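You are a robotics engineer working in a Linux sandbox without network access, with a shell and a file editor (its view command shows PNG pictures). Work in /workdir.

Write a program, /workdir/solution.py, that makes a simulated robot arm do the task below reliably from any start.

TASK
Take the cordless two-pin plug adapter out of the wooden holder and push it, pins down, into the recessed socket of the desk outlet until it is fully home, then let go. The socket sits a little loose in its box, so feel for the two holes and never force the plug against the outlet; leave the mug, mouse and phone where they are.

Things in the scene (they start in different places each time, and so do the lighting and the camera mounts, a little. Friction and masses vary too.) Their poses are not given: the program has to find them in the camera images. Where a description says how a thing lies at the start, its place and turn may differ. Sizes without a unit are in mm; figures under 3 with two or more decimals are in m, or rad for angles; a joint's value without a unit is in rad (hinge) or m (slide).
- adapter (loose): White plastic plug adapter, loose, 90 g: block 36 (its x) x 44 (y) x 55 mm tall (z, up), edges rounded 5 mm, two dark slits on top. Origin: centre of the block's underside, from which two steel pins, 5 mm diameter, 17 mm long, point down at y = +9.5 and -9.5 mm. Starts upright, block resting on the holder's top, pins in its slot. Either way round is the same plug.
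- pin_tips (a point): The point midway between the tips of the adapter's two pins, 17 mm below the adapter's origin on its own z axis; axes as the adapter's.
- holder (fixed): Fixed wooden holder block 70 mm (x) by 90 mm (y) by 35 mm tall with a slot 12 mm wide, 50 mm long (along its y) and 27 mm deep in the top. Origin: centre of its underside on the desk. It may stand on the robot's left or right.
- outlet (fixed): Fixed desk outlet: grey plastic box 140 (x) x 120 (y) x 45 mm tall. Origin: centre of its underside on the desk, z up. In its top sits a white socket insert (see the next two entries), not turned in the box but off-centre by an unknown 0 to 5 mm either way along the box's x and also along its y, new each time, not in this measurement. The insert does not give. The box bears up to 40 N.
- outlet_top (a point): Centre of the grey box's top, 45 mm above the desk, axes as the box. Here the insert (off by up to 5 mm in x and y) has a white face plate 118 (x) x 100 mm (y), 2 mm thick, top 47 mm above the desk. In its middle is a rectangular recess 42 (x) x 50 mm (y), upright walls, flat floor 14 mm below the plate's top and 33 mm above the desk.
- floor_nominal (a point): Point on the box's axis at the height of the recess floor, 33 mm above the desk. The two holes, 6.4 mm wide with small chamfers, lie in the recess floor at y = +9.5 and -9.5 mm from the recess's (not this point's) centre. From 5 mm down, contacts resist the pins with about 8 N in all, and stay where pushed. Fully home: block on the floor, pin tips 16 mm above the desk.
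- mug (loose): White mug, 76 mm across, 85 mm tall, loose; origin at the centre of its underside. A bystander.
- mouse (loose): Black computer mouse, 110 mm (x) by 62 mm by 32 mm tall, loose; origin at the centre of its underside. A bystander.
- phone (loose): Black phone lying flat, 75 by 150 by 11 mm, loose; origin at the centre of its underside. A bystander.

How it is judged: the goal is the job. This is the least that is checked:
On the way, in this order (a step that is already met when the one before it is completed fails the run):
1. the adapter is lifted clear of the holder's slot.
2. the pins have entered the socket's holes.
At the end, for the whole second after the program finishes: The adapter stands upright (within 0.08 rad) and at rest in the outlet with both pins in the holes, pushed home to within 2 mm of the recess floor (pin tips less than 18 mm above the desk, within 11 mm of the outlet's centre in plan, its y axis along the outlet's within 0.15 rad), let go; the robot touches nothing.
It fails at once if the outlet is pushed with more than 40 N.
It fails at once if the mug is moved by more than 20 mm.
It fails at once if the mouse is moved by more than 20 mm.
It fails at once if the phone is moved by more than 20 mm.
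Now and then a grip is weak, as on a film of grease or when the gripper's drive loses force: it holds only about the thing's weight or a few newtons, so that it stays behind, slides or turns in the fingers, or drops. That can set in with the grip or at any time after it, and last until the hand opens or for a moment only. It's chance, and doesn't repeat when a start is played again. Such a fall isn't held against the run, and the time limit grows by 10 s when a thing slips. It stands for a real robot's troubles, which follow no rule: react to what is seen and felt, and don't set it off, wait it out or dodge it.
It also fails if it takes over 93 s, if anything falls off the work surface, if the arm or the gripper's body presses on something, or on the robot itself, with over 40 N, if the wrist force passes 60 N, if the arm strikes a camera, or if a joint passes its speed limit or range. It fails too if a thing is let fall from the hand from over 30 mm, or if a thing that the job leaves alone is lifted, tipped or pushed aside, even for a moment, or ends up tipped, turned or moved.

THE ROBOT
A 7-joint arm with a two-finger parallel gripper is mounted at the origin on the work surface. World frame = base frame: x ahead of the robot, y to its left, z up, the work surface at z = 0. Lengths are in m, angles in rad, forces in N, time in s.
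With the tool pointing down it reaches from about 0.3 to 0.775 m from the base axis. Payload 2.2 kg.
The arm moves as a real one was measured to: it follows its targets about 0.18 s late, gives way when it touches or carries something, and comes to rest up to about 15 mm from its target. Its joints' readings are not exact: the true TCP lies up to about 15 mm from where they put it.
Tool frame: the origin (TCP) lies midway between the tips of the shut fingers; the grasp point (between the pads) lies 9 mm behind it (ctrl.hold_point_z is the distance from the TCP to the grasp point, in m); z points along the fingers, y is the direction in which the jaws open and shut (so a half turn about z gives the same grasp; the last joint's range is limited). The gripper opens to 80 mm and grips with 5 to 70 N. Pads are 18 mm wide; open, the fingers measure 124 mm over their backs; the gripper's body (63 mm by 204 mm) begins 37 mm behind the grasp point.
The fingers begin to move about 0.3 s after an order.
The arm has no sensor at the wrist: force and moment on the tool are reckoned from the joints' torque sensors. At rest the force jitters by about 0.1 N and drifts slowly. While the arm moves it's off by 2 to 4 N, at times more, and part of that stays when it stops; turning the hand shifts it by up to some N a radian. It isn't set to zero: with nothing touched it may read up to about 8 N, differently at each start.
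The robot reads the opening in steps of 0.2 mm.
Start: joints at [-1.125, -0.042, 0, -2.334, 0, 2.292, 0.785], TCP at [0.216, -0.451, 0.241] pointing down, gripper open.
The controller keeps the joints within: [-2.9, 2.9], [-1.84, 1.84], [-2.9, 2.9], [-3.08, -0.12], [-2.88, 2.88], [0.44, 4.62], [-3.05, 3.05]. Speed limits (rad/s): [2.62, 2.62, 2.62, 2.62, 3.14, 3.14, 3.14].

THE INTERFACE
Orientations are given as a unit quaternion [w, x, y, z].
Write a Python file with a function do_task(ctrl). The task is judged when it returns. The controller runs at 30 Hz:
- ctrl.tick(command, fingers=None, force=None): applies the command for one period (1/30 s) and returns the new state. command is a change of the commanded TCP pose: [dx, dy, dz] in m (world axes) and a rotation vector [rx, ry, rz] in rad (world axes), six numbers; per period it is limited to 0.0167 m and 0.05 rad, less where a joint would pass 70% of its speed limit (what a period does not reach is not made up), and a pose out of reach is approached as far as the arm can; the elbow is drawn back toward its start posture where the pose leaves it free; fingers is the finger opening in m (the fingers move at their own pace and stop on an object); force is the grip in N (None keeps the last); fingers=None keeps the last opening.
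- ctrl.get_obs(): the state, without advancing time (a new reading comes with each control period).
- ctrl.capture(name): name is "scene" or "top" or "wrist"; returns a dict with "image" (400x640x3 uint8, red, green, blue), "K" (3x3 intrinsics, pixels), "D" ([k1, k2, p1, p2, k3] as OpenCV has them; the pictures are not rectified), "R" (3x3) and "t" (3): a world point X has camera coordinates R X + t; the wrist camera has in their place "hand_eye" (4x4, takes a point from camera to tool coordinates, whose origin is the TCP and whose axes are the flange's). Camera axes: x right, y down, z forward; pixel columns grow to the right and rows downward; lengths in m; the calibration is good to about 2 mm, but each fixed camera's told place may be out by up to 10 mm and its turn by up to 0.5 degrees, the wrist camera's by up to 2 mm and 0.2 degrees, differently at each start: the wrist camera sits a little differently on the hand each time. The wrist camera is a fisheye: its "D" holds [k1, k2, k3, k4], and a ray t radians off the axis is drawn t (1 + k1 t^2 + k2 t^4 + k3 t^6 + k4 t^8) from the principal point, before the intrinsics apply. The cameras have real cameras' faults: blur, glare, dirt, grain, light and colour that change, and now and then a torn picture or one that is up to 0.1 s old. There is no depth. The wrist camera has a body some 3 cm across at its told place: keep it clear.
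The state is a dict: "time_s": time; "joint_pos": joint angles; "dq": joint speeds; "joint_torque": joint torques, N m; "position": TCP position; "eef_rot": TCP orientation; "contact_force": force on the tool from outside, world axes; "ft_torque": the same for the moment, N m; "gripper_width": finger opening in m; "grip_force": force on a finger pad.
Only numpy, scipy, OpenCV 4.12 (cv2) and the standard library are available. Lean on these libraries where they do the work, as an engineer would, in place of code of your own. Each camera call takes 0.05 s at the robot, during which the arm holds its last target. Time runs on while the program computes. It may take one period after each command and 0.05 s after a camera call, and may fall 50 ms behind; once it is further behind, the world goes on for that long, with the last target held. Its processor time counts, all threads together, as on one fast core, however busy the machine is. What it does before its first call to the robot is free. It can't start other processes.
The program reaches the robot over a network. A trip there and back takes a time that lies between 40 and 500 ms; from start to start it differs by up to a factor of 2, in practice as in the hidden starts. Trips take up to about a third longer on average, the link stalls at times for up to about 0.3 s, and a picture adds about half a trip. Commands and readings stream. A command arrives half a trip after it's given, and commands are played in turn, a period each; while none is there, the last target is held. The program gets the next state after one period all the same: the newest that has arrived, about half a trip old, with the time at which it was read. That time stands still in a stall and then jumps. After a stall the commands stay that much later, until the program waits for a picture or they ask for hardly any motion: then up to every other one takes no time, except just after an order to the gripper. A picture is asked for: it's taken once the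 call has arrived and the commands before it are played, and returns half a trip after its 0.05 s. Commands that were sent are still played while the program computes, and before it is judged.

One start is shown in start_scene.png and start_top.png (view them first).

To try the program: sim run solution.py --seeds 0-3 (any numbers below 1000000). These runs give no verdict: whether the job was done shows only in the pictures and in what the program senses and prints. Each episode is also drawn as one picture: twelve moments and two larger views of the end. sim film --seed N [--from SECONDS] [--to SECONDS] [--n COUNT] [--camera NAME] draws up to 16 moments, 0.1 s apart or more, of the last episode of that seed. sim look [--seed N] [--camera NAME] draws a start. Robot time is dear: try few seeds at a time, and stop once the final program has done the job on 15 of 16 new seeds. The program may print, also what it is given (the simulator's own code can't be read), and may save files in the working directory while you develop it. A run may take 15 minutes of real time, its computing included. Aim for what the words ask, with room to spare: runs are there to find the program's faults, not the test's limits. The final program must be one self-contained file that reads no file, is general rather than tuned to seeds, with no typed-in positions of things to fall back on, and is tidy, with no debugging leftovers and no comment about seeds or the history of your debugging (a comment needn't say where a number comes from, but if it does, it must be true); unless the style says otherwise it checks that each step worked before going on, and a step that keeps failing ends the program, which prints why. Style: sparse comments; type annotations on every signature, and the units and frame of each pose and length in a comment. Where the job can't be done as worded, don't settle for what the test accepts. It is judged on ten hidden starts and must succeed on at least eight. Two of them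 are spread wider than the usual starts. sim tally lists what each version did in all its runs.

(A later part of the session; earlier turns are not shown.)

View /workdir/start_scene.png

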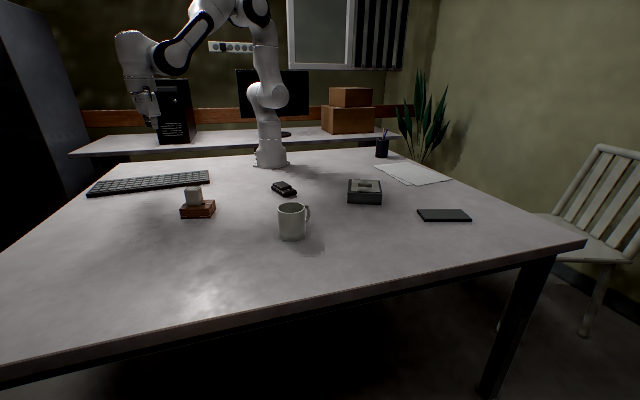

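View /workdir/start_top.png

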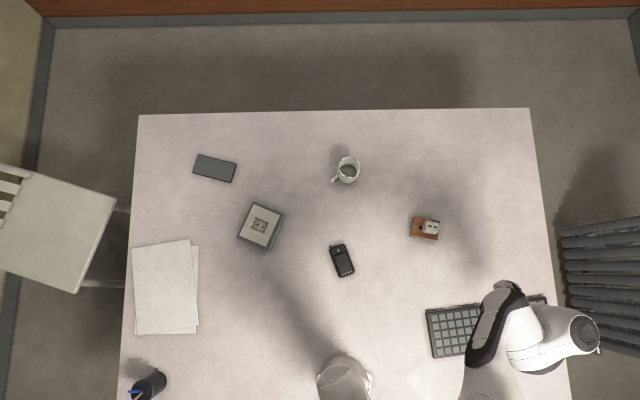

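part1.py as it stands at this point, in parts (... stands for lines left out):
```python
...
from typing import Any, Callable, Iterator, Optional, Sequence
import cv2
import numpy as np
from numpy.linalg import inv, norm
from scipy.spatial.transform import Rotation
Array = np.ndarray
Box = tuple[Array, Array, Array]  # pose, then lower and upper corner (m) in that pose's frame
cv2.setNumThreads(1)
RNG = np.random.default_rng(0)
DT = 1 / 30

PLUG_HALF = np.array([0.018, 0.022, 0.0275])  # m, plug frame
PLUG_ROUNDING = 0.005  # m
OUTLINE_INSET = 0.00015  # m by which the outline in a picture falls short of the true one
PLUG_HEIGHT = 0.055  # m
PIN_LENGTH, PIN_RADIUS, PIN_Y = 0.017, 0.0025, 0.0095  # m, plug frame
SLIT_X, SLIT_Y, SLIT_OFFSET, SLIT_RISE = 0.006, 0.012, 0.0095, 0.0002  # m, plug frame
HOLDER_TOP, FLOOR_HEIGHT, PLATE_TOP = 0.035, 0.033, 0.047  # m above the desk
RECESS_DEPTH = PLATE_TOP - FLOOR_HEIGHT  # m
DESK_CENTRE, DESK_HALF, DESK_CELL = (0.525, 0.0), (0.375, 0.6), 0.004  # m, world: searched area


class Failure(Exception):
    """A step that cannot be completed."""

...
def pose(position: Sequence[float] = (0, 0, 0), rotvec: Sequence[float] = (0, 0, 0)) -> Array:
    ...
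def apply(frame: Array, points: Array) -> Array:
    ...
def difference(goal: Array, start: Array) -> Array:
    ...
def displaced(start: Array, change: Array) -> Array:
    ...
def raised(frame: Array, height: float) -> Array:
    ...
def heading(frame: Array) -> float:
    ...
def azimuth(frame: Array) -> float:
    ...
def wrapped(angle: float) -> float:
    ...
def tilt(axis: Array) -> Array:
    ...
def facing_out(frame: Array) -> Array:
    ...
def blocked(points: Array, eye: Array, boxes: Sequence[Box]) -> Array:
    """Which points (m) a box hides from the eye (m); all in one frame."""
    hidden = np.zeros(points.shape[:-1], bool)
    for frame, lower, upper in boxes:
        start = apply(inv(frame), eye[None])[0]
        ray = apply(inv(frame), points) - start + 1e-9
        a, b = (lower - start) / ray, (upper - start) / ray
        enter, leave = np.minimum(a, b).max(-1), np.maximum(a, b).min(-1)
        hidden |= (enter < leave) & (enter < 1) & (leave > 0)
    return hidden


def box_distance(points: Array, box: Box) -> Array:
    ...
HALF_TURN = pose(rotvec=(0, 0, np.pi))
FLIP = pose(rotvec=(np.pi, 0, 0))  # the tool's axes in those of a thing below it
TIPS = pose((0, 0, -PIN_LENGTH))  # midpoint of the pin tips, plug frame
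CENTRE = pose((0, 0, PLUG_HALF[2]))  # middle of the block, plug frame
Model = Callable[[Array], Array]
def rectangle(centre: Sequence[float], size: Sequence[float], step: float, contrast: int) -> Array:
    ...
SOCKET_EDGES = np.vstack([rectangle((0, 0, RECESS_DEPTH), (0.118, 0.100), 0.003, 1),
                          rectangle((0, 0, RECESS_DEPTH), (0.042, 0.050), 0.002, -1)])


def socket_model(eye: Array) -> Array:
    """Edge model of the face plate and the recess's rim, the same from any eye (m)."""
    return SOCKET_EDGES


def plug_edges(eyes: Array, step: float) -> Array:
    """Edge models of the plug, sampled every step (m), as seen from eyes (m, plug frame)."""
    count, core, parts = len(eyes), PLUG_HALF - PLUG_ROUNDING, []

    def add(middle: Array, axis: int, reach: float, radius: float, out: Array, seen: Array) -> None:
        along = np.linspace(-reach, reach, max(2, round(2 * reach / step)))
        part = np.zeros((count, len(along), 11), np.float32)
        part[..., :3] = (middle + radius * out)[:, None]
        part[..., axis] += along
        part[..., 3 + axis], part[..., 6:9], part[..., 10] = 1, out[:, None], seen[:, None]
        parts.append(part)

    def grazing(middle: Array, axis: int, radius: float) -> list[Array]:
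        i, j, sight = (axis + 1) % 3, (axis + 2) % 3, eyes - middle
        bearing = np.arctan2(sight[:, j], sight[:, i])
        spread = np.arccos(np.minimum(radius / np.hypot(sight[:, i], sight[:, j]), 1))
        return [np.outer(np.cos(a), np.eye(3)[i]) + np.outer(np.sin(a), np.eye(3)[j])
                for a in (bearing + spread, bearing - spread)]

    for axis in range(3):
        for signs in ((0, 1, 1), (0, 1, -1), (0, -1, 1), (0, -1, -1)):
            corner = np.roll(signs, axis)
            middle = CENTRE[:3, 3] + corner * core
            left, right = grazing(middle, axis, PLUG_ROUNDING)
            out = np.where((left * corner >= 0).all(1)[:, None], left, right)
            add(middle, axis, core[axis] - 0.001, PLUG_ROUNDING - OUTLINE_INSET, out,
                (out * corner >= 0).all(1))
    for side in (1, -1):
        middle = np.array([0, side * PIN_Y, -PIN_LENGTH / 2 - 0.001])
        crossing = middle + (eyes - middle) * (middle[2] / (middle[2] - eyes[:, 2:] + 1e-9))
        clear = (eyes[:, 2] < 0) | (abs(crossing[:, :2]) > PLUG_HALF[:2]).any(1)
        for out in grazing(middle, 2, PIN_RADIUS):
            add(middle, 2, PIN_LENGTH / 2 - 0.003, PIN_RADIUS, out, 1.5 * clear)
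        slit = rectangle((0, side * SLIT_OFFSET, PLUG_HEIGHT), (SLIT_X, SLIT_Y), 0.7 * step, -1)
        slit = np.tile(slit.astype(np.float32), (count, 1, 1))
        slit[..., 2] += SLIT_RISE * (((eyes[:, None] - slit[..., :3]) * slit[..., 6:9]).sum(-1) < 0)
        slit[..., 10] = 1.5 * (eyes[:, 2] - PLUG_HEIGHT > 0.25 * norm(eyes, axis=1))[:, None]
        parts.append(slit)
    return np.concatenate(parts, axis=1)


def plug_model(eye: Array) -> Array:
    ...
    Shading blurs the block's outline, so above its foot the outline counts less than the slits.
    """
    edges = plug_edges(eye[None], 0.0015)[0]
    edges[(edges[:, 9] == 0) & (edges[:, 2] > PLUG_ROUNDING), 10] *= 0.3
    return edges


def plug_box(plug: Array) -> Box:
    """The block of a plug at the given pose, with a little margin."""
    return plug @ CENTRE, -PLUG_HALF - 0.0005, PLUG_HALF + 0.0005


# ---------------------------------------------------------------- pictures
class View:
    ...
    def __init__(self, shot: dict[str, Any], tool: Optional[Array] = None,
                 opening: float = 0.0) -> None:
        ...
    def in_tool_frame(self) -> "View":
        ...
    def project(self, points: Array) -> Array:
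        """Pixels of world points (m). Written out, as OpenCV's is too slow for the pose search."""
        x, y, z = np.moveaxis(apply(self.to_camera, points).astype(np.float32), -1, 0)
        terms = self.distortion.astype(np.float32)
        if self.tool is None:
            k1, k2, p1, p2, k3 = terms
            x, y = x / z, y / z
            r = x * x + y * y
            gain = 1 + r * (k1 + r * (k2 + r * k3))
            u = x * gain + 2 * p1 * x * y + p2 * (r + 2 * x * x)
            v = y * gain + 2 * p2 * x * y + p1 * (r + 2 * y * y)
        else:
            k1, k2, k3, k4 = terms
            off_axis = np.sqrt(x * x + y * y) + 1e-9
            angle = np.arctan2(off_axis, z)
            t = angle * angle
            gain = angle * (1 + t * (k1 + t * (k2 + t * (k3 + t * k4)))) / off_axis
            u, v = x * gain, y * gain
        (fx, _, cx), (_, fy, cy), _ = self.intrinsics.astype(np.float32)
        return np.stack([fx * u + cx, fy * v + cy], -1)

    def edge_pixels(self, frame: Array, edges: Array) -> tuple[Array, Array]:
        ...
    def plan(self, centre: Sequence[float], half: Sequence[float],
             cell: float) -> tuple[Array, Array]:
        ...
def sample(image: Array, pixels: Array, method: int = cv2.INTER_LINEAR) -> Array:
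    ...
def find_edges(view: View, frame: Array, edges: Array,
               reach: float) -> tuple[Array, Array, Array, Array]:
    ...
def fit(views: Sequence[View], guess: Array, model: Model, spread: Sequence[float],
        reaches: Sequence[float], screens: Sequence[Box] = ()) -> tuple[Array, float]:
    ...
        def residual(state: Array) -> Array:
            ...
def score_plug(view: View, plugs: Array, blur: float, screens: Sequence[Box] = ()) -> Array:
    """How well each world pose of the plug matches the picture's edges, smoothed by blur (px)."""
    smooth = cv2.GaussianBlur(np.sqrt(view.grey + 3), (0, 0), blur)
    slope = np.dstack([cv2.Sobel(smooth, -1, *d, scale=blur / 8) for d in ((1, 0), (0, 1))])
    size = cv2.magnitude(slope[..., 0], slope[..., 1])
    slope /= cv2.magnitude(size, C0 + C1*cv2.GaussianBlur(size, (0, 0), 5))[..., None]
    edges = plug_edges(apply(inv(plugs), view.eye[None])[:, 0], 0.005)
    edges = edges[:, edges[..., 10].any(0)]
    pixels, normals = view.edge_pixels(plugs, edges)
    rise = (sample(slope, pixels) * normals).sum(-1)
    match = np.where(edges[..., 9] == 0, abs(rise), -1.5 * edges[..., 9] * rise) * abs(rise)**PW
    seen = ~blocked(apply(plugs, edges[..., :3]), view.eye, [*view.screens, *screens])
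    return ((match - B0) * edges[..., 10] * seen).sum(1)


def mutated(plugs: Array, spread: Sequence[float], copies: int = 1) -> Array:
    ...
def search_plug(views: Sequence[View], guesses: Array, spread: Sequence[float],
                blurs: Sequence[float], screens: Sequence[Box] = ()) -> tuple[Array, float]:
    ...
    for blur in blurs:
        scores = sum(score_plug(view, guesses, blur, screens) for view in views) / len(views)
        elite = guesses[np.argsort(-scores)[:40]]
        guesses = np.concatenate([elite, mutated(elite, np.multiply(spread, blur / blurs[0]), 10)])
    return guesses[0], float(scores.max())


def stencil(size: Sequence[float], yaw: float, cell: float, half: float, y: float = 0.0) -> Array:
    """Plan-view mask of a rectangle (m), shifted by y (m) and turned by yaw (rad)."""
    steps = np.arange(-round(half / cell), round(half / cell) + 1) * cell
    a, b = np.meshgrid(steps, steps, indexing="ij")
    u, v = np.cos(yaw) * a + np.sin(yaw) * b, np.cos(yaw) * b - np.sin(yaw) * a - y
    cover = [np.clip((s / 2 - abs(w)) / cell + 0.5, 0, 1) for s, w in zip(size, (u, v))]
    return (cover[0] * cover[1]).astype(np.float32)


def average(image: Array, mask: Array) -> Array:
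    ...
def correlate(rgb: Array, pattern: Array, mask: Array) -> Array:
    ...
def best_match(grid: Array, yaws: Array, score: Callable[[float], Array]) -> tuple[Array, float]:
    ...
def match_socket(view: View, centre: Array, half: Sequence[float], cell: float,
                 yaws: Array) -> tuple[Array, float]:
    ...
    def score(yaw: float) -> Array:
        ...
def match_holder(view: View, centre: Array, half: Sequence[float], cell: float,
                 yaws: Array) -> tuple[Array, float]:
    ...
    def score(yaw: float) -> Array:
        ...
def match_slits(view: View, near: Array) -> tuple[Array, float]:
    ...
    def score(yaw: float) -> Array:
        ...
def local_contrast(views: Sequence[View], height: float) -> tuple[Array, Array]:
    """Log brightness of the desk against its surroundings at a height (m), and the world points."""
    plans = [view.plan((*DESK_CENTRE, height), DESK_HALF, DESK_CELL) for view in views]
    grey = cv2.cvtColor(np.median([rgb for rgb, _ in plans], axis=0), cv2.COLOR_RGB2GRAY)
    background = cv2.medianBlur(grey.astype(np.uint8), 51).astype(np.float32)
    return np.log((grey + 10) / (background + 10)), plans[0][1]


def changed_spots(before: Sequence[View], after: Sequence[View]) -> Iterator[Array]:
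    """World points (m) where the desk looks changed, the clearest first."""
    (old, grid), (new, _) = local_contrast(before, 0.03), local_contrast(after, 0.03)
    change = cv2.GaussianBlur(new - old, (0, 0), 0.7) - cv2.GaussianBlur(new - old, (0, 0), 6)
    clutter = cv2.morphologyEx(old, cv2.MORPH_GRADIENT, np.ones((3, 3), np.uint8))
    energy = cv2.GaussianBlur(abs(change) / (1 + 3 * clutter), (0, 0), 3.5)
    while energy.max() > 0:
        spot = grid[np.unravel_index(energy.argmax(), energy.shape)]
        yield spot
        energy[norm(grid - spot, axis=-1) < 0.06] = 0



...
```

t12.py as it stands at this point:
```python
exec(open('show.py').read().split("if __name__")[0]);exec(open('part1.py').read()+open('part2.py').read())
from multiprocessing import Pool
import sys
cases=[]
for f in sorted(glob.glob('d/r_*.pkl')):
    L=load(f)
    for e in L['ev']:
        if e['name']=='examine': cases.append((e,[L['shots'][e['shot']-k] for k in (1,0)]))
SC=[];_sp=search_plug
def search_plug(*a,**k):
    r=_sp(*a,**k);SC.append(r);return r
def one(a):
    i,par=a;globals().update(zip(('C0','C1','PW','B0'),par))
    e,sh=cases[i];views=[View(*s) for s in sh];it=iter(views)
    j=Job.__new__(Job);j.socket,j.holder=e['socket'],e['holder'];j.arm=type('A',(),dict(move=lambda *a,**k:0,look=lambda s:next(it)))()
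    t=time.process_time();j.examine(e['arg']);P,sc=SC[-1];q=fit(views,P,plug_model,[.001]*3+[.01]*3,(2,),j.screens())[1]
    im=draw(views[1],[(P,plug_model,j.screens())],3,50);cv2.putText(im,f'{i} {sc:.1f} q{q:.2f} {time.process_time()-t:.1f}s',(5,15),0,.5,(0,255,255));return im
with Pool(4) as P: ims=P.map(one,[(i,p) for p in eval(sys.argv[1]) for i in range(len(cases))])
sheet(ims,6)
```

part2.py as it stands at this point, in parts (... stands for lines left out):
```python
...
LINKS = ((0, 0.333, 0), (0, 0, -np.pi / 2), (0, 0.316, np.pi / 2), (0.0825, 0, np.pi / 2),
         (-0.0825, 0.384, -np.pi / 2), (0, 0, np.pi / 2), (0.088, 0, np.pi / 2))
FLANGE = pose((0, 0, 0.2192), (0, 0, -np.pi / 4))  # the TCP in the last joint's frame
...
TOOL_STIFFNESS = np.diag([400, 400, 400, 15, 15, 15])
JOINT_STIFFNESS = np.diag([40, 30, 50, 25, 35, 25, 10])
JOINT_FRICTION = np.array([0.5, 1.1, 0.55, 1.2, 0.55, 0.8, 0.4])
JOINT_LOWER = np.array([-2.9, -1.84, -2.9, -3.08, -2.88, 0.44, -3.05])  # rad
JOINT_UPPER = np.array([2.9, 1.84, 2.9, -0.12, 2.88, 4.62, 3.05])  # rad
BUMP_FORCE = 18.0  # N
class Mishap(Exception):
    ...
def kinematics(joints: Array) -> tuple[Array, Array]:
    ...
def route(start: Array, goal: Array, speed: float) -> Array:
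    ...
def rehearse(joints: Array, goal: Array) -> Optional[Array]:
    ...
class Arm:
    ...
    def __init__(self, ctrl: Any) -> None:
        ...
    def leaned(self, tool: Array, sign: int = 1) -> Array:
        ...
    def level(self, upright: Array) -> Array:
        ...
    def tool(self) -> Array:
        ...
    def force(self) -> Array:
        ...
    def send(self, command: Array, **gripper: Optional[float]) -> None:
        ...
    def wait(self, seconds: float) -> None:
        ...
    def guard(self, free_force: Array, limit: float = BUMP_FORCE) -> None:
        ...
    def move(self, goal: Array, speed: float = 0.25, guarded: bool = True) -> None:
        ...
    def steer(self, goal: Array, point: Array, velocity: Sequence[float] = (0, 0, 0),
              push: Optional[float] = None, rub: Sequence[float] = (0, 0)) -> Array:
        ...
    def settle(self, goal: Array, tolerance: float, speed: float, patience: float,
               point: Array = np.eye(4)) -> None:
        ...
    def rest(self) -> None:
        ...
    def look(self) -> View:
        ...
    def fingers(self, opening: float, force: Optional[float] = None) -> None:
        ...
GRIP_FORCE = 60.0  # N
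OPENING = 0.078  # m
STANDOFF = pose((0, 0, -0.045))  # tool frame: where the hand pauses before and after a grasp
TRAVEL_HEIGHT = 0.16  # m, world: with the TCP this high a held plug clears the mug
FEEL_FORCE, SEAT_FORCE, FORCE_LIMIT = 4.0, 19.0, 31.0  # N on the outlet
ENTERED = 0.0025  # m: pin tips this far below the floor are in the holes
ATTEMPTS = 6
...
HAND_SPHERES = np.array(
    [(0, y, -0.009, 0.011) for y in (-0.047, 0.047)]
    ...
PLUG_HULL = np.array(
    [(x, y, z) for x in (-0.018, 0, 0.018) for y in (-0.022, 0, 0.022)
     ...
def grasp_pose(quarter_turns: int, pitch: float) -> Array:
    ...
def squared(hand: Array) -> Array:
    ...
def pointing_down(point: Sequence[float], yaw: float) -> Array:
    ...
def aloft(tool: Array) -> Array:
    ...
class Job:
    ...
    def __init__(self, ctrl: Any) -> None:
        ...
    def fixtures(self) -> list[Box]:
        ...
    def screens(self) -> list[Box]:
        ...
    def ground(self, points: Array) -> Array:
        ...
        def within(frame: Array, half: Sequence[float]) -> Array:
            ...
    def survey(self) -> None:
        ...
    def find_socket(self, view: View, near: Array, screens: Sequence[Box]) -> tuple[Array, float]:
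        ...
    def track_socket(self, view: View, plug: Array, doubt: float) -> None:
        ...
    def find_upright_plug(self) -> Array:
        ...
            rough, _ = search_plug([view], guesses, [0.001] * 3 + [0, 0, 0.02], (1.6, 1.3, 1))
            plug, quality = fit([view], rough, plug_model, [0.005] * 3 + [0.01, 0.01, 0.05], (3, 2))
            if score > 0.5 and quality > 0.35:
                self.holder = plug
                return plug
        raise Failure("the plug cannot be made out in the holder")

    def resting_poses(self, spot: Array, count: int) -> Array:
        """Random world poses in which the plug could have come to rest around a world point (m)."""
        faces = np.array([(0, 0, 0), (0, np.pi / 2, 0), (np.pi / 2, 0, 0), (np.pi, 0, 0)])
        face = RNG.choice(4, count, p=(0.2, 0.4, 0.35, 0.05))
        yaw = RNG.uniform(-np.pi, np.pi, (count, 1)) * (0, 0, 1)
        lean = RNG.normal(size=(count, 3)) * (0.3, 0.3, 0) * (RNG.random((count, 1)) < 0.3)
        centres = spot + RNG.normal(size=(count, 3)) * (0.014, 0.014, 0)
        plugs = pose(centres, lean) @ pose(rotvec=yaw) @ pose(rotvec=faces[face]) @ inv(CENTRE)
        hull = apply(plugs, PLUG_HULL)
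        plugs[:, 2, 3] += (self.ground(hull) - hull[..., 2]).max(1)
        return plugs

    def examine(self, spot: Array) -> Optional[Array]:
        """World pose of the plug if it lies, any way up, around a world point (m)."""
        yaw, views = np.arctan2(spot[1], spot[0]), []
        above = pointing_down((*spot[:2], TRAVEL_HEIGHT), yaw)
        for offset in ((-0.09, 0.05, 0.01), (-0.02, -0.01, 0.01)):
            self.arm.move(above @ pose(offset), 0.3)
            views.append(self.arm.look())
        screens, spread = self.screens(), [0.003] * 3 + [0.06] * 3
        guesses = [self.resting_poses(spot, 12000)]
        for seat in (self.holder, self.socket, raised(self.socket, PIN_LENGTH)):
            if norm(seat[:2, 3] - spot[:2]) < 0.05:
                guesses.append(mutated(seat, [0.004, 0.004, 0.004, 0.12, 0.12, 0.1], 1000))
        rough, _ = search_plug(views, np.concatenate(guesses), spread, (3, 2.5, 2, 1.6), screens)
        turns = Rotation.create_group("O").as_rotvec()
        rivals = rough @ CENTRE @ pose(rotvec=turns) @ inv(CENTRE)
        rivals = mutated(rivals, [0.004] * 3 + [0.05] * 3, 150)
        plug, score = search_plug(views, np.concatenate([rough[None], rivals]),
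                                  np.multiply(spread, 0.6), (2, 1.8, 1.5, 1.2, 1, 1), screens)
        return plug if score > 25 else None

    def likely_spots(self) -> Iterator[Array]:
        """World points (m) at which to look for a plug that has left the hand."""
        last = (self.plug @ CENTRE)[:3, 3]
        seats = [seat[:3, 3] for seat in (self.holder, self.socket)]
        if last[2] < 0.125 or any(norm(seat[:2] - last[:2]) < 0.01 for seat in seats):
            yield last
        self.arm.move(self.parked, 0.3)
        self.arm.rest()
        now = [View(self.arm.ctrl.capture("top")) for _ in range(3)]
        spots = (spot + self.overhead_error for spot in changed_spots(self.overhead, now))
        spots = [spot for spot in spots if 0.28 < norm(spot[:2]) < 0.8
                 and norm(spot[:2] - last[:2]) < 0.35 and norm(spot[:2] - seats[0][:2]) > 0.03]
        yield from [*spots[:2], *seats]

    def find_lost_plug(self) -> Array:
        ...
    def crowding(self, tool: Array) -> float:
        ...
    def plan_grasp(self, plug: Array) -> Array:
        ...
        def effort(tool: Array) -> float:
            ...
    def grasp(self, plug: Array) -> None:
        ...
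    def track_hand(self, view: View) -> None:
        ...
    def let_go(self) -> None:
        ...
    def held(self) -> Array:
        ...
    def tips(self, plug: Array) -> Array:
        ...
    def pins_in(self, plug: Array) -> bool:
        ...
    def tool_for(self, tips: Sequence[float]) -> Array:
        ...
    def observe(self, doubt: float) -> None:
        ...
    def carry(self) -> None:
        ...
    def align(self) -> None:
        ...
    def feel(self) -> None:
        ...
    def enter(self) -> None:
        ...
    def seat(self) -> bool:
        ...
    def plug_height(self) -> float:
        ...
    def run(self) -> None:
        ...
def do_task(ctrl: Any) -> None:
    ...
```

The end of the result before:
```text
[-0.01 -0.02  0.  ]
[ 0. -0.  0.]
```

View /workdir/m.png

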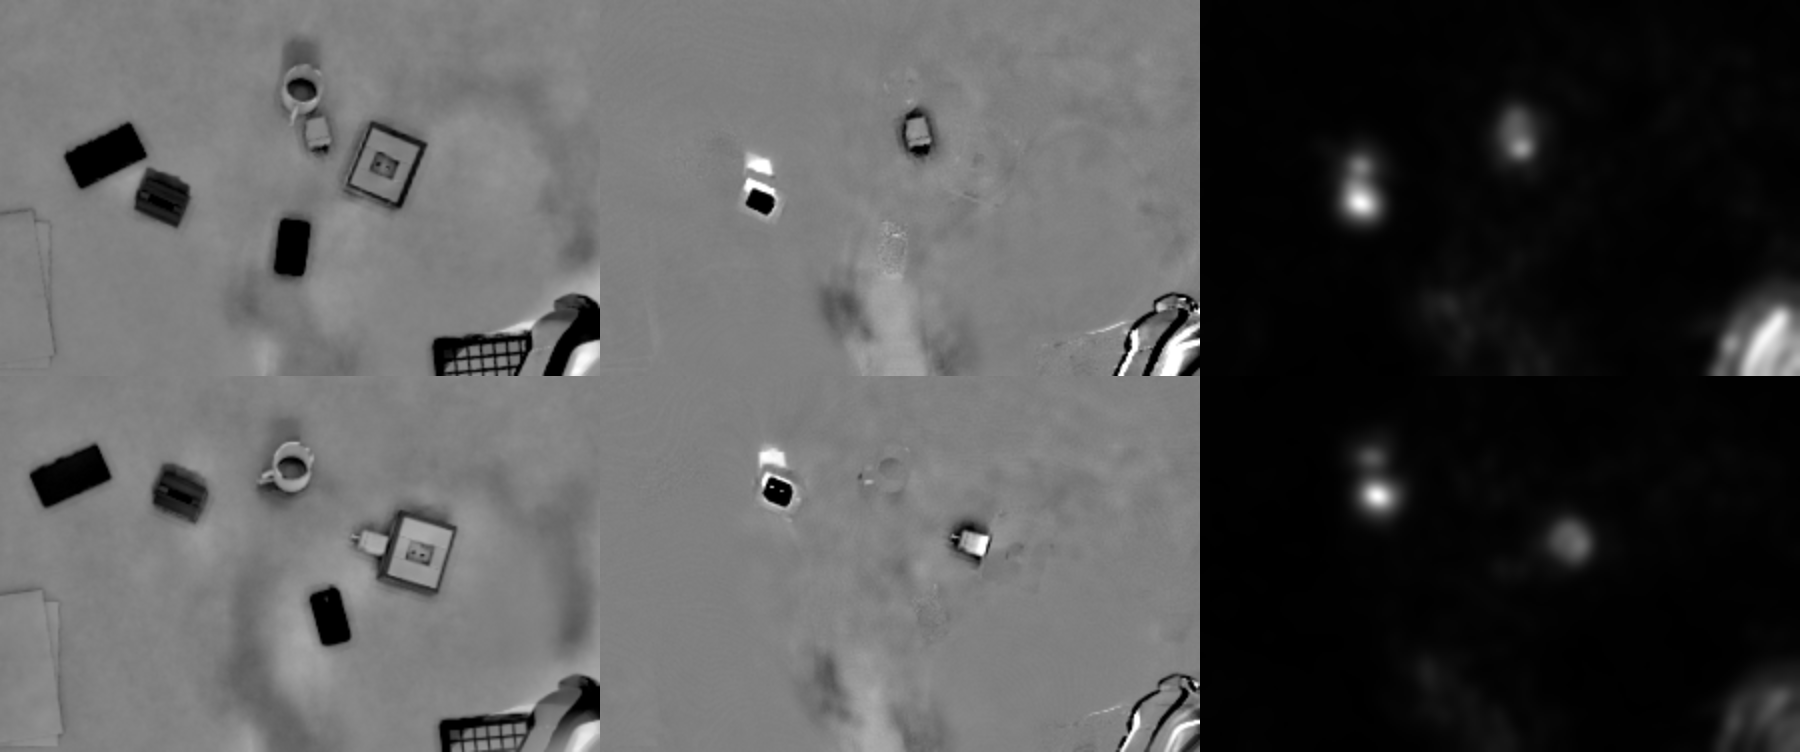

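```bash
cd /workdir; python3 - <<'E'
s=open('part1.py').read()
def rep(a,b,n=1):
    global s
    assert s.count(a)==n,(a,s.count(a))
    s=s.replace(a,b)
a=s.index('def plug_edges');b=s.index('def plug_box')
s=s[:a]+'''def plug_edges(eyes: Array, step: float, rough: bool) -> Array:
    """Edge models of the plug, sampled every step (m), as seen from eyes (m, plug frame).

    With rough, the seam and the creases are added: they tell poses apart but are not exact.
    """
    count, core, parts = len(eyes), PLUG_HALF - PLUG_ROUNDING, []

    def add(middle: Array, axis: int, reach: float, out: Array, contrast: int, weight: Array) -> None:
        along = np.linspace(-reach, reach, max(2, round(2 * reach / step)))
        part = np.zeros((count, len(along), 11), np.float32)
        part[..., :3], part[..., 6:9] = middle[..., None, :], out[..., None, :]
        part[..., axis] += along
        part[..., 3 + axis], part[..., 9], part[..., 10] = 1, contrast, weight[:, None]
        parts.append(part)

    def grazing(middle: Array, axis: int, radius: float) -> list[Array]:
        i, j, sight = (axis + 1) % 3, (axis + 2) % 3, eyes - middle
        bearing = np.arctan2(sight[:, j], sight[:, i])
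        spread = np.arccos(np.minimum(radius / np.hypot(sight[:, i], sight[:, j]), 1))
        return [np.outer(np.cos(a), np.eye(3)[i]) + np.outer(np.sin(a), np.eye(3)[j])
                for a in (bearing + spread, bearing - spread)]

    for axis in range(3):
        for signs in ((0, 1, 1), (0, 1, -1), (0, -1, 1), (0, -1, -1)):
            corner = np.roll(signs, axis)
            middle = CENTRE[:3, 3] + corner * core
            left, right = grazing(middle, axis, PLUG_ROUNDING)
            out = np.where((left * corner >= 0).all(1)[:, None], left, right)
            crease = rough & (((eyes - middle) * corner > 0.03).sum(1) == 2)
            weight = np.where(crease, 0.5, (out * corner >= 0).all(1))
            place = np.where(crease[:, None], corner / np.sqrt(2), out)
            add(middle + (PLUG_ROUNDING - OUTLINE_INSET) * place, axis, core[axis] - 0.001, out, 0,
                weight)
    for side in (1, -1):
        middle = np.array([0, side * PIN_Y, -PIN_LENGTH / 2 - 0.001])
        crossing = middle + (eyes - middle) * (middle[2] / (middle[2] - eyes[:, 2:] + 1e-9))
        clear = (eyes[:, 2] < 0) | (abs(crossing[:, :2]) > PLUG_HALF[:2]).any(1)
        for out in grazing(middle, 2, PIN_RADIUS):
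            add(middle + PIN_RADIUS * out, 2, PIN_LENGTH / 2 - 0.002, out, -1, 1.0 * clear)
        slit = rectangle((0, side * SLIT_OFFSET, PLUG_HEIGHT), (SLIT_X, SLIT_Y), 0.7 * step, -1)
        slit = np.tile(slit.astype(np.float32), (count, 1, 1))
        slit[..., 2] += SLIT_RISE * (((eyes[:, None] - slit[..., :3]) * slit[..., 6:9]).sum(-1) < 0)
        slit[..., 10] = 1.5 * (eyes[:, 2] - PLUG_HEIGHT > 0.25 * norm(eyes, axis=1))[:, None]
        parts.append(slit)
    for axis in (0, 1) if rough else ():
        face = np.sign(eyes[:, axis:axis + 1]) * PLUG_HALF * np.eye(3)[axis] + (0, 0, SEAM_HEIGHT)
        facing = abs(eyes[:, axis]) - PLUG_HALF[axis] > 0.65 * norm(eyes, axis=1)
        for out in (np.eye(3)[2], -np.eye(3)[2]):
            add(face + 0.001 * out, 1 - axis, core[1 - axis], out, -1, 0.6 * facing)
    return np.concatenate(parts, axis=1)


def plug_model(eye: Array) -> Array:
    """Dense edge model of the plug for one eye (m, plug frame).

    Shading blurs the block's outline, so above its foot the outline counts less than the slits.
    """
    edges = plug_edges(eye[None], 0.0015, False)[0]
    edges[(edges[:, 9] == 0) & (edges[:, 2] > PLUG_ROUNDING), 10] *= 0.3
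    return edges


'''+s[b:]
rep('PLUG_HEIGHT = 0.055  # m','PLUG_HEIGHT, SEAM_HEIGHT = 0.055, 0.012  # m, plug frame')
rep('''    edges = plug_edges(apply(inv(plugs), view.eye[None])[:, 0], 0.005)
''','''    plugs = plugs.astype(np.float32)
    edges = plug_edges(apply(inv(plugs), view.eye[None])[:, 0], 0.005, True)
''')
rep('apply(self.to_camera, points).astype(np.float32)','apply(self.to_camera.astype(points.dtype), points).astype(np.float32)')
rep('''        x, y, z = np.moveaxis(apply(self.to_camera.astype(points.dtype), points).astype(np.float32), -1, 0)
''','''        local = apply(self.to_camera.astype(points.dtype), points)
        x, y, z = np.moveaxis(local.astype(np.float32), -1, 0)
''')
rep('''        ray = apply(inv(frame), points) - start + 1e-9
        a, b = (lower - start) / ray, (upper - start) / ray
        enter, leave = np.minimum(a, b).max(-1), np.maximum(a, b).min(-1)
        hidden |= (enter < leave) & (enter < 1) & (leave > 0)
''','''        rays = np.moveaxis(apply(inv(frame).astype(points.dtype), points), -1, 0)
        enter, leave = 0.0, 1.0
        for ray, at, low, high in zip(rays, start.tolist(), lower.tolist(), upper.tolist()):
            a, b = (low - at) / (ray - at + 1e-9), (high - at) / (ray - at + 1e-9)
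            enter, leave = np.maximum(enter, np.minimum(a, b)), np.minimum(leave, np.maximum(a, b))
        hidden |= enter < leave
''')
a=s.index('def search_plug');b=s.index('def stencil')
s=s[:a]+'''def refine_plugs(view: View, plugs: Array, spread: Sequence[float], blurs: Sequence[float],
                 screens: Sequence[Box] = ()) -> tuple[Array, Array]:
    """Each world pose of the plug improved by trial in rounds of less blur (px), and its score."""
    family = np.arange(len(plugs))
    for blur in blurs:
        trials = np.concatenate([plugs, mutated(plugs, np.multiply(spread, blur / blurs[0]), 50)])
        scores = score_plug(view, trials, blur, screens).reshape(-1, len(plugs))
        plugs = trials[scores.argmax(0) * len(plugs) + family]
    return plugs, scores.max(0)


def search_plug(view: View, guesses: Array, spread: Sequence[float], blurs: Sequence[float],
                screens: Sequence[Box] = (), starts: int = 8) -> tuple[Array, Array]:
    """The most promising distinct guesses (world poses), refined, and their scores; best first."""
    chunks = np.array_split(guesses, len(guesses) // 500 + 1)
    scores = np.concatenate([score_plug(view, chunk, blurs[0], screens) for chunk in chunks])
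    marks, chosen = apply(guesses, np.array([(0, 0, -PIN_LENGTH), (0.018, 0.022, PLUG_HEIGHT)])), []
    for _ in range(starts):
        chosen.append(scores.argmax())
        scores[norm(marks - marks[chosen[-1]], axis=-1).max(1) < 3 * max(spread[:3])] = -np.inf
    plugs, scores = refine_plugs(view, guesses[chosen], spread, blurs, screens)
    order = np.argsort(-scores)
    return plugs[order], scores[order]


'''+s[b:]
a=s.index('def changed_spots');b=s.index('\nC0,C1')
s=s[:a]+'''def changed_spots(before: Sequence[View], after: Sequence[View], ignored: Box) -> Iterator[Array]:
    """World points (m) outside a box where something new lies on the desk, the clearest first."""
    (old, grid), (new, _) = local_contrast(before, 0.03), local_contrast(after, 0.03)
    change = cv2.GaussianBlur(new - old, (0, 0), 0.7) - cv2.medianBlur(
        np.clip(128 + 200 * (new - old), 0, 255).astype(np.uint8), 31) / 200 + 0.64
    clutter = cv2.morphologyEx(old, cv2.MORPH_GRADIENT, np.ones((3, 3), np.uint8))
    evidence = np.minimum(np.maximum(-change, 0.3 * change) / (1 + 2 * clutter), 0.15)
    energy = cv2.GaussianBlur(evidence * (box_distance(grid, ignored) > 0.005), (0, 0), 4)
    for _ in range(6):
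        peak = np.unravel_index(energy.argmax(), energy.shape)
        around = norm(grid - grid[peak], axis=-1) < 0.07
        yield grid[around & (energy >= 0.5 * energy[peak])].mean(0)
        energy[around] = 0


def find_mug(view: View) -> Array:
    """World point (m) of the mug's mouth: a bright ring around a darker disc."""
    rgb, grid = view.plan((*DESK_CENTRE, MUG_HEIGHT), DESK_HALF, DESK_CELL)
    x, y = np.mgrid[-11:12, -11:12] * DESK_CELL
    radius, bearing = np.hypot(x, y), np.arctan2(y, x)
    image = np.log(cv2.cvtColor(rgb, cv2.COLOR_RGB2GRAY) + 10)
    inside = average(image, (radius < 0.026).astype(np.float32))
    arcs = [(abs(radius - 0.036) < 0.003) & (np.cos(bearing - a) > 0.9) for a in np.arange(7) * 0.9]
    rim = np.min([average(image, arc.astype(np.float32)) for arc in arcs], axis=0)
    return grid[np.unravel_index((rim - inside).argmax(), rim.shape)]


'''+s[b:]
rep('''RECESS_DEPTH =''','''MUG_HEIGHT, MUG_REACH = 0.085, 0.05  # m; the reach from its axis allows a little for the handle
RECESS_DEPTH =''')
open('part1.py','w').write(s)

s=open('part2.py').read()
a=s.index('        screens, spread = self.screens(), [0.003] * 3 + [0.06] * 3');b=s.index('    def likely_spots')
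s=s[:a]+'''        screens, spread = self.screens(), [0.002] * 3 + [0.05] * 3
        guesses = [self.resting_poses(spot, 24000)]
        for seat in (self.holder, self.socket, raised(self.socket, PIN_LENGTH)):
            if norm(seat[:2, 3] - spot[:2]) < 0.05:
                guesses.append(mutated(seat, [0.006, 0.006, 0.003, 0.12, 0.12, 0.1], 2000))
        plugs, scores = search_plug(views[0], np.concatenate(guesses), spread,
                                    (2.5, 2, 1.6, 1.3, 1.1), screens, 30)
        plugs, scores = refine_plugs(views[0], plugs[:10], np.multiply(spread, 0.4), (1.1,) * 3, screens)
        plugs, second = refine_plugs(views[1], plugs, [0.0025] * 3 + [0.02] * 3,
                                     (2.5, 2, 1.5, 1.1, 1.1), screens)
        best = np.argmax(scores + second)
        SC.append((plugs[best], scores[best], second[best]))
        return plugs[best] if scores[best] + second[best] > 50 else None

'''+s[b:]
rep('(0.014, 0.014, 0)','(0.012, 0.012, 0)')
open('part2.py','w').write(s)
s=open('t12.py').read()
s=s.replace('''SC=[];_sp=search_plug
def search_plug(*a,**k):
    r=_sp(*a,**k);SC.append(r);return r
''','SC=[]\n').replace("P,sc=SC[-1]","P,sc,s2=SC[-1]").replace("{sc:.1f}","{sc:.0f}+{s2:.0f}")
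s=s.replace("        if e['name']=='examine': cases","""        if e['name']=='examine' and ('8572' in f or '8473' in f) and e['t']<28:
            T=[View(*s) for s in L['shots'] if s[1] is None];sp=[x+e['err'] for x in changed_spots(T[:3],T[-3:],(pose(-e['err'])@e['holder'],np.array([-.037,-.055,-.05]),np.array([.037,.055,0])))];print(np.round(sp,3),find_mug(T[0]));e['arg']=[x for x in sp if x[0]>.3][0]
        if e['name']=='examine': cases""")
open('t12.py','w').write(s)
E
OMP_NUM_THREADS=1 python3 t12.py "[(.12,0,0,.25),(.03,.8,0,.3),(.03,.8,1,.2),(.03,.4,1,.25)]"
```

View /workdir/m.png

```text
[[ 0.17 -0.59  0.03]
 [ 0.58 -0.14  0.03]
 [ 0.26 -0.56  0.03]
 [ 0.2  -0.49  0.03]
 [ 0.53 -0.16  0.03]
 [ 0.3   0.14  0.03]] [0.71 0.02 0.09]
[[ 0.17 -0.59  0.03]
 [ 0.25 -0.56  0.03]
 [ 0.61 -0.06  0.03]
 [ 0.18 -0.51  0.03]
 [ 0.67 -0.05  0.03]
 [ 0.23 -0.48  0.03]] [ 0.71 -0.    0.09]
```

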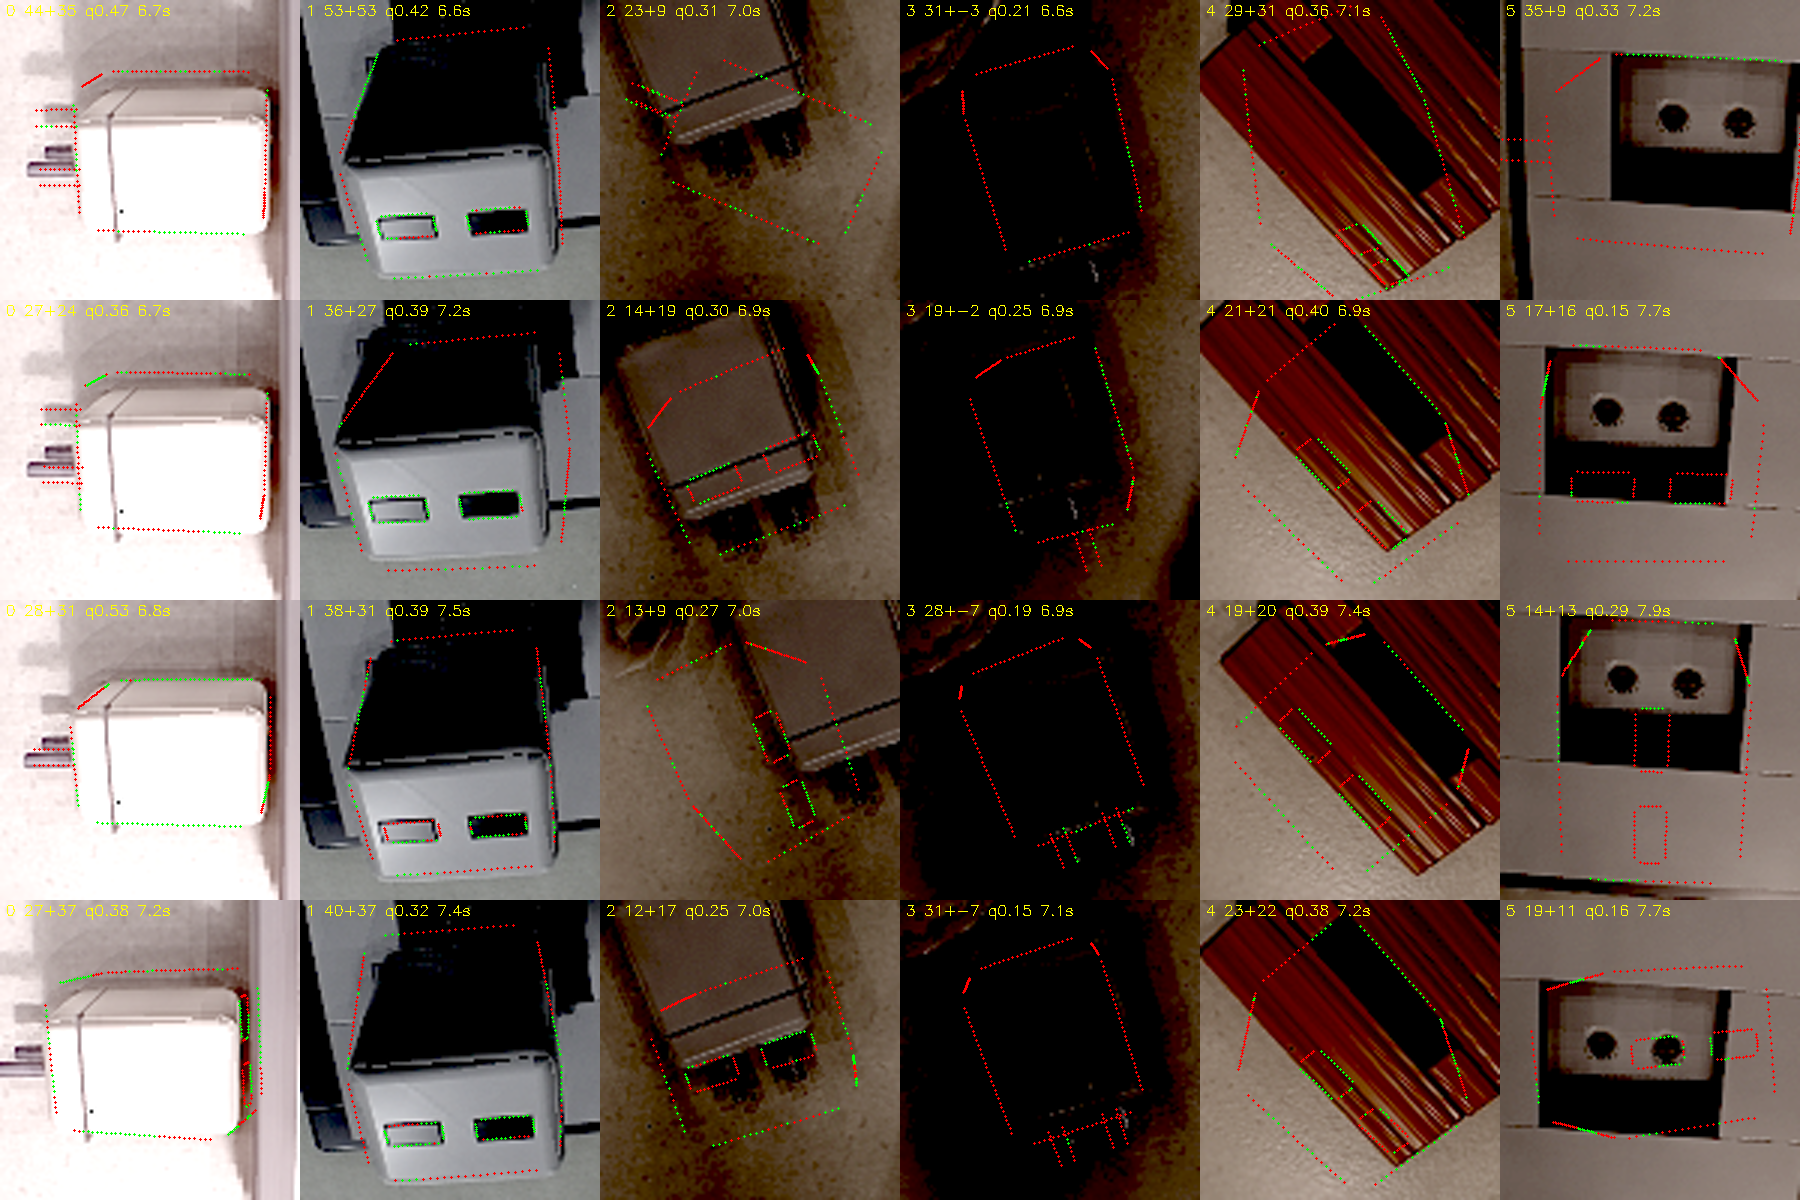

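```bash
cd /workdir; python3 - <<'E'
s=open('part2.py').read()
def rep(a,b,n=1):
    global s
    assert s.count(a)==n,(a,s.count(a))
    s=s.replace(a,b)
a=s.index('    def resting_poses');b=s.index('    def likely_spots')
s=s[:a]+'''    def resting_poses(self, spot: Array, count: int) -> list[tuple[Array, list[float]]]:
        """Random world poses in which the plug could rest around a world point (m).

        They come in groups, each with the spread (m, rad) by which its poses may be adjusted.
        """
        def dropped(face_odds: Sequence[float], lean: float) -> tuple[Array, Array]:
            faces = np.array([(0, 0, 0), (0, np.pi / 2, 0), (np.pi / 2, 0, 0), (np.pi, 0, 0)])
            centres = spot + RNG.normal(size=(count, 3)) * (0.018, 0.018, 0)
            plugs = (pose(centres, RNG.normal(size=(count, 3)) * (lean, lean, 0))
                     @ pose(rotvec=RNG.uniform(-np.pi, np.pi, (count, 1)) * (0, 0, 1))
                     @ pose(rotvec=RNG.choice(faces, count, p=face_odds)) @ inv(CENTRE))
            hull = apply(plugs, PLUG_HULL)
            ground = self.ground(hull)
            plugs[:, 2, 3] += (ground - hull[..., 2]).max(1)
            return plugs, np.ptp(ground, axis=1) > 0

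        flat, _ = dropped((0, 0.47, 0.47, 0.06), 0)
        leaning, propped = dropped((0.3, 0.35, 0.35, 0), 0.35)
        groups = [(flat, [0.002, 0.002, 0.001, 0.005, 0.005, 0.05]),
                  (leaning[propped][:count // 2], [0.002] * 3 + [0.05] * 3)]
        for seat in (self.holder, raised(self.socket, PIN_LENGTH / 2)):
            if norm(seat[:2, 3] - spot[:2]) < 0.05:
                standing = mutated(seat, [0.008, 0.008, 0.006, 0.12, 0.12, 0.1], count // 4)
                groups.append((standing, [0.002] * 3 + [0.04] * 3))
        return [group for group in groups if len(group[0]) > 100]

    def examine(self, spot: Array) -> Optional[Array]:
        """World pose of the plug if it lies, any way up, around a world point (m)."""
        above = pointing_down((*spot[:2], TRAVEL_HEIGHT), np.arctan2(spot[1], spot[0]))
        views, screens, found = [], self.screens(), []
        for offset in ((-0.08, 0.06, 0), (-0.06, -0.02, 0)):  # m, tool frame
            self.arm.move(above @ pose(offset), 0.3)
            views.append(self.arm.look())
        for first, second in (views, views[::-1]):
            for guesses, spread in self.resting_poses(spot, 14000):
                plugs, _ = search_plug(first, guesses, spread, (2.5, 1.8, 1.3), screens, 24)
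                spread = np.multiply(spread, 0.4)
                plugs, scores = refine_plugs(first, plugs[:5], spread, (1.3, 1, 0.8, 0.8), screens)
                shifted, _ = refine_plugs(second, plugs, [0.002] * 3 + [0] * 3, (2, 1.4), screens)
                _, more = refine_plugs(second, shifted, spread / 2, (1, 0.8, 0.8), screens)
                found += zip(scores + np.maximum(more, 0), plugs, scores, more)
        SC.append(sorted(found, key=lambda candidate: -candidate[0]))
        score, plug = max(found, key=lambda candidate: candidate[0])[:2]
        return plug if score > 45 else None

'''+s[b:]
open('part2.py','w').write(s)
s=open('t12.py').read()
s=s.replace("P,sc,s2=SC[-1]","tot,P,sc,s2=SC[-1][0];rv=[x[0] for x in SC[-1] if norm(apply(x[1],PLUG_HULL[-2:]).mean(0)-apply(P,PLUG_HULL[-2:]).mean(0))>.01 or abs(x[1][:3,0]@P[:3,0])<.7][:1]").replace("q{q:.2f}","r{rv[0] if rv else 0:.0f}").replace("draw(views[1],","draw(views[0],")
open('t12.py','w').write(s)
E
OMP_NUM_THREADS=1 python3 t12.py "[(.12,0,0,.25),(.03,.8,0,.3),(.03,.8,1,.2),(.02,1.2,1,.15)]"
```

View /workdir/m.png

```text
[[ 0.17 -0.59  0.03]
 [ 0.58 -0.14  0.03]
 [ 0.26 -0.56  0.03]
 [ 0.2  -0.49  0.03]
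 [ 0.53 -0.16  0.03]
 [ 0.3   0.14  0.03]] [0.71 0.02 0.09]
[[ 0.17 -0.59  0.03]
 [ 0.25 -0.56  0.03]
 [ 0.61 -0.06  0.03]
 [ 0.18 -0.51  0.03]
 [ 0.67 -0.05  0.03]
 [ 0.23 -0.48  0.03]] [ 0.71 -0.    0.09]
```

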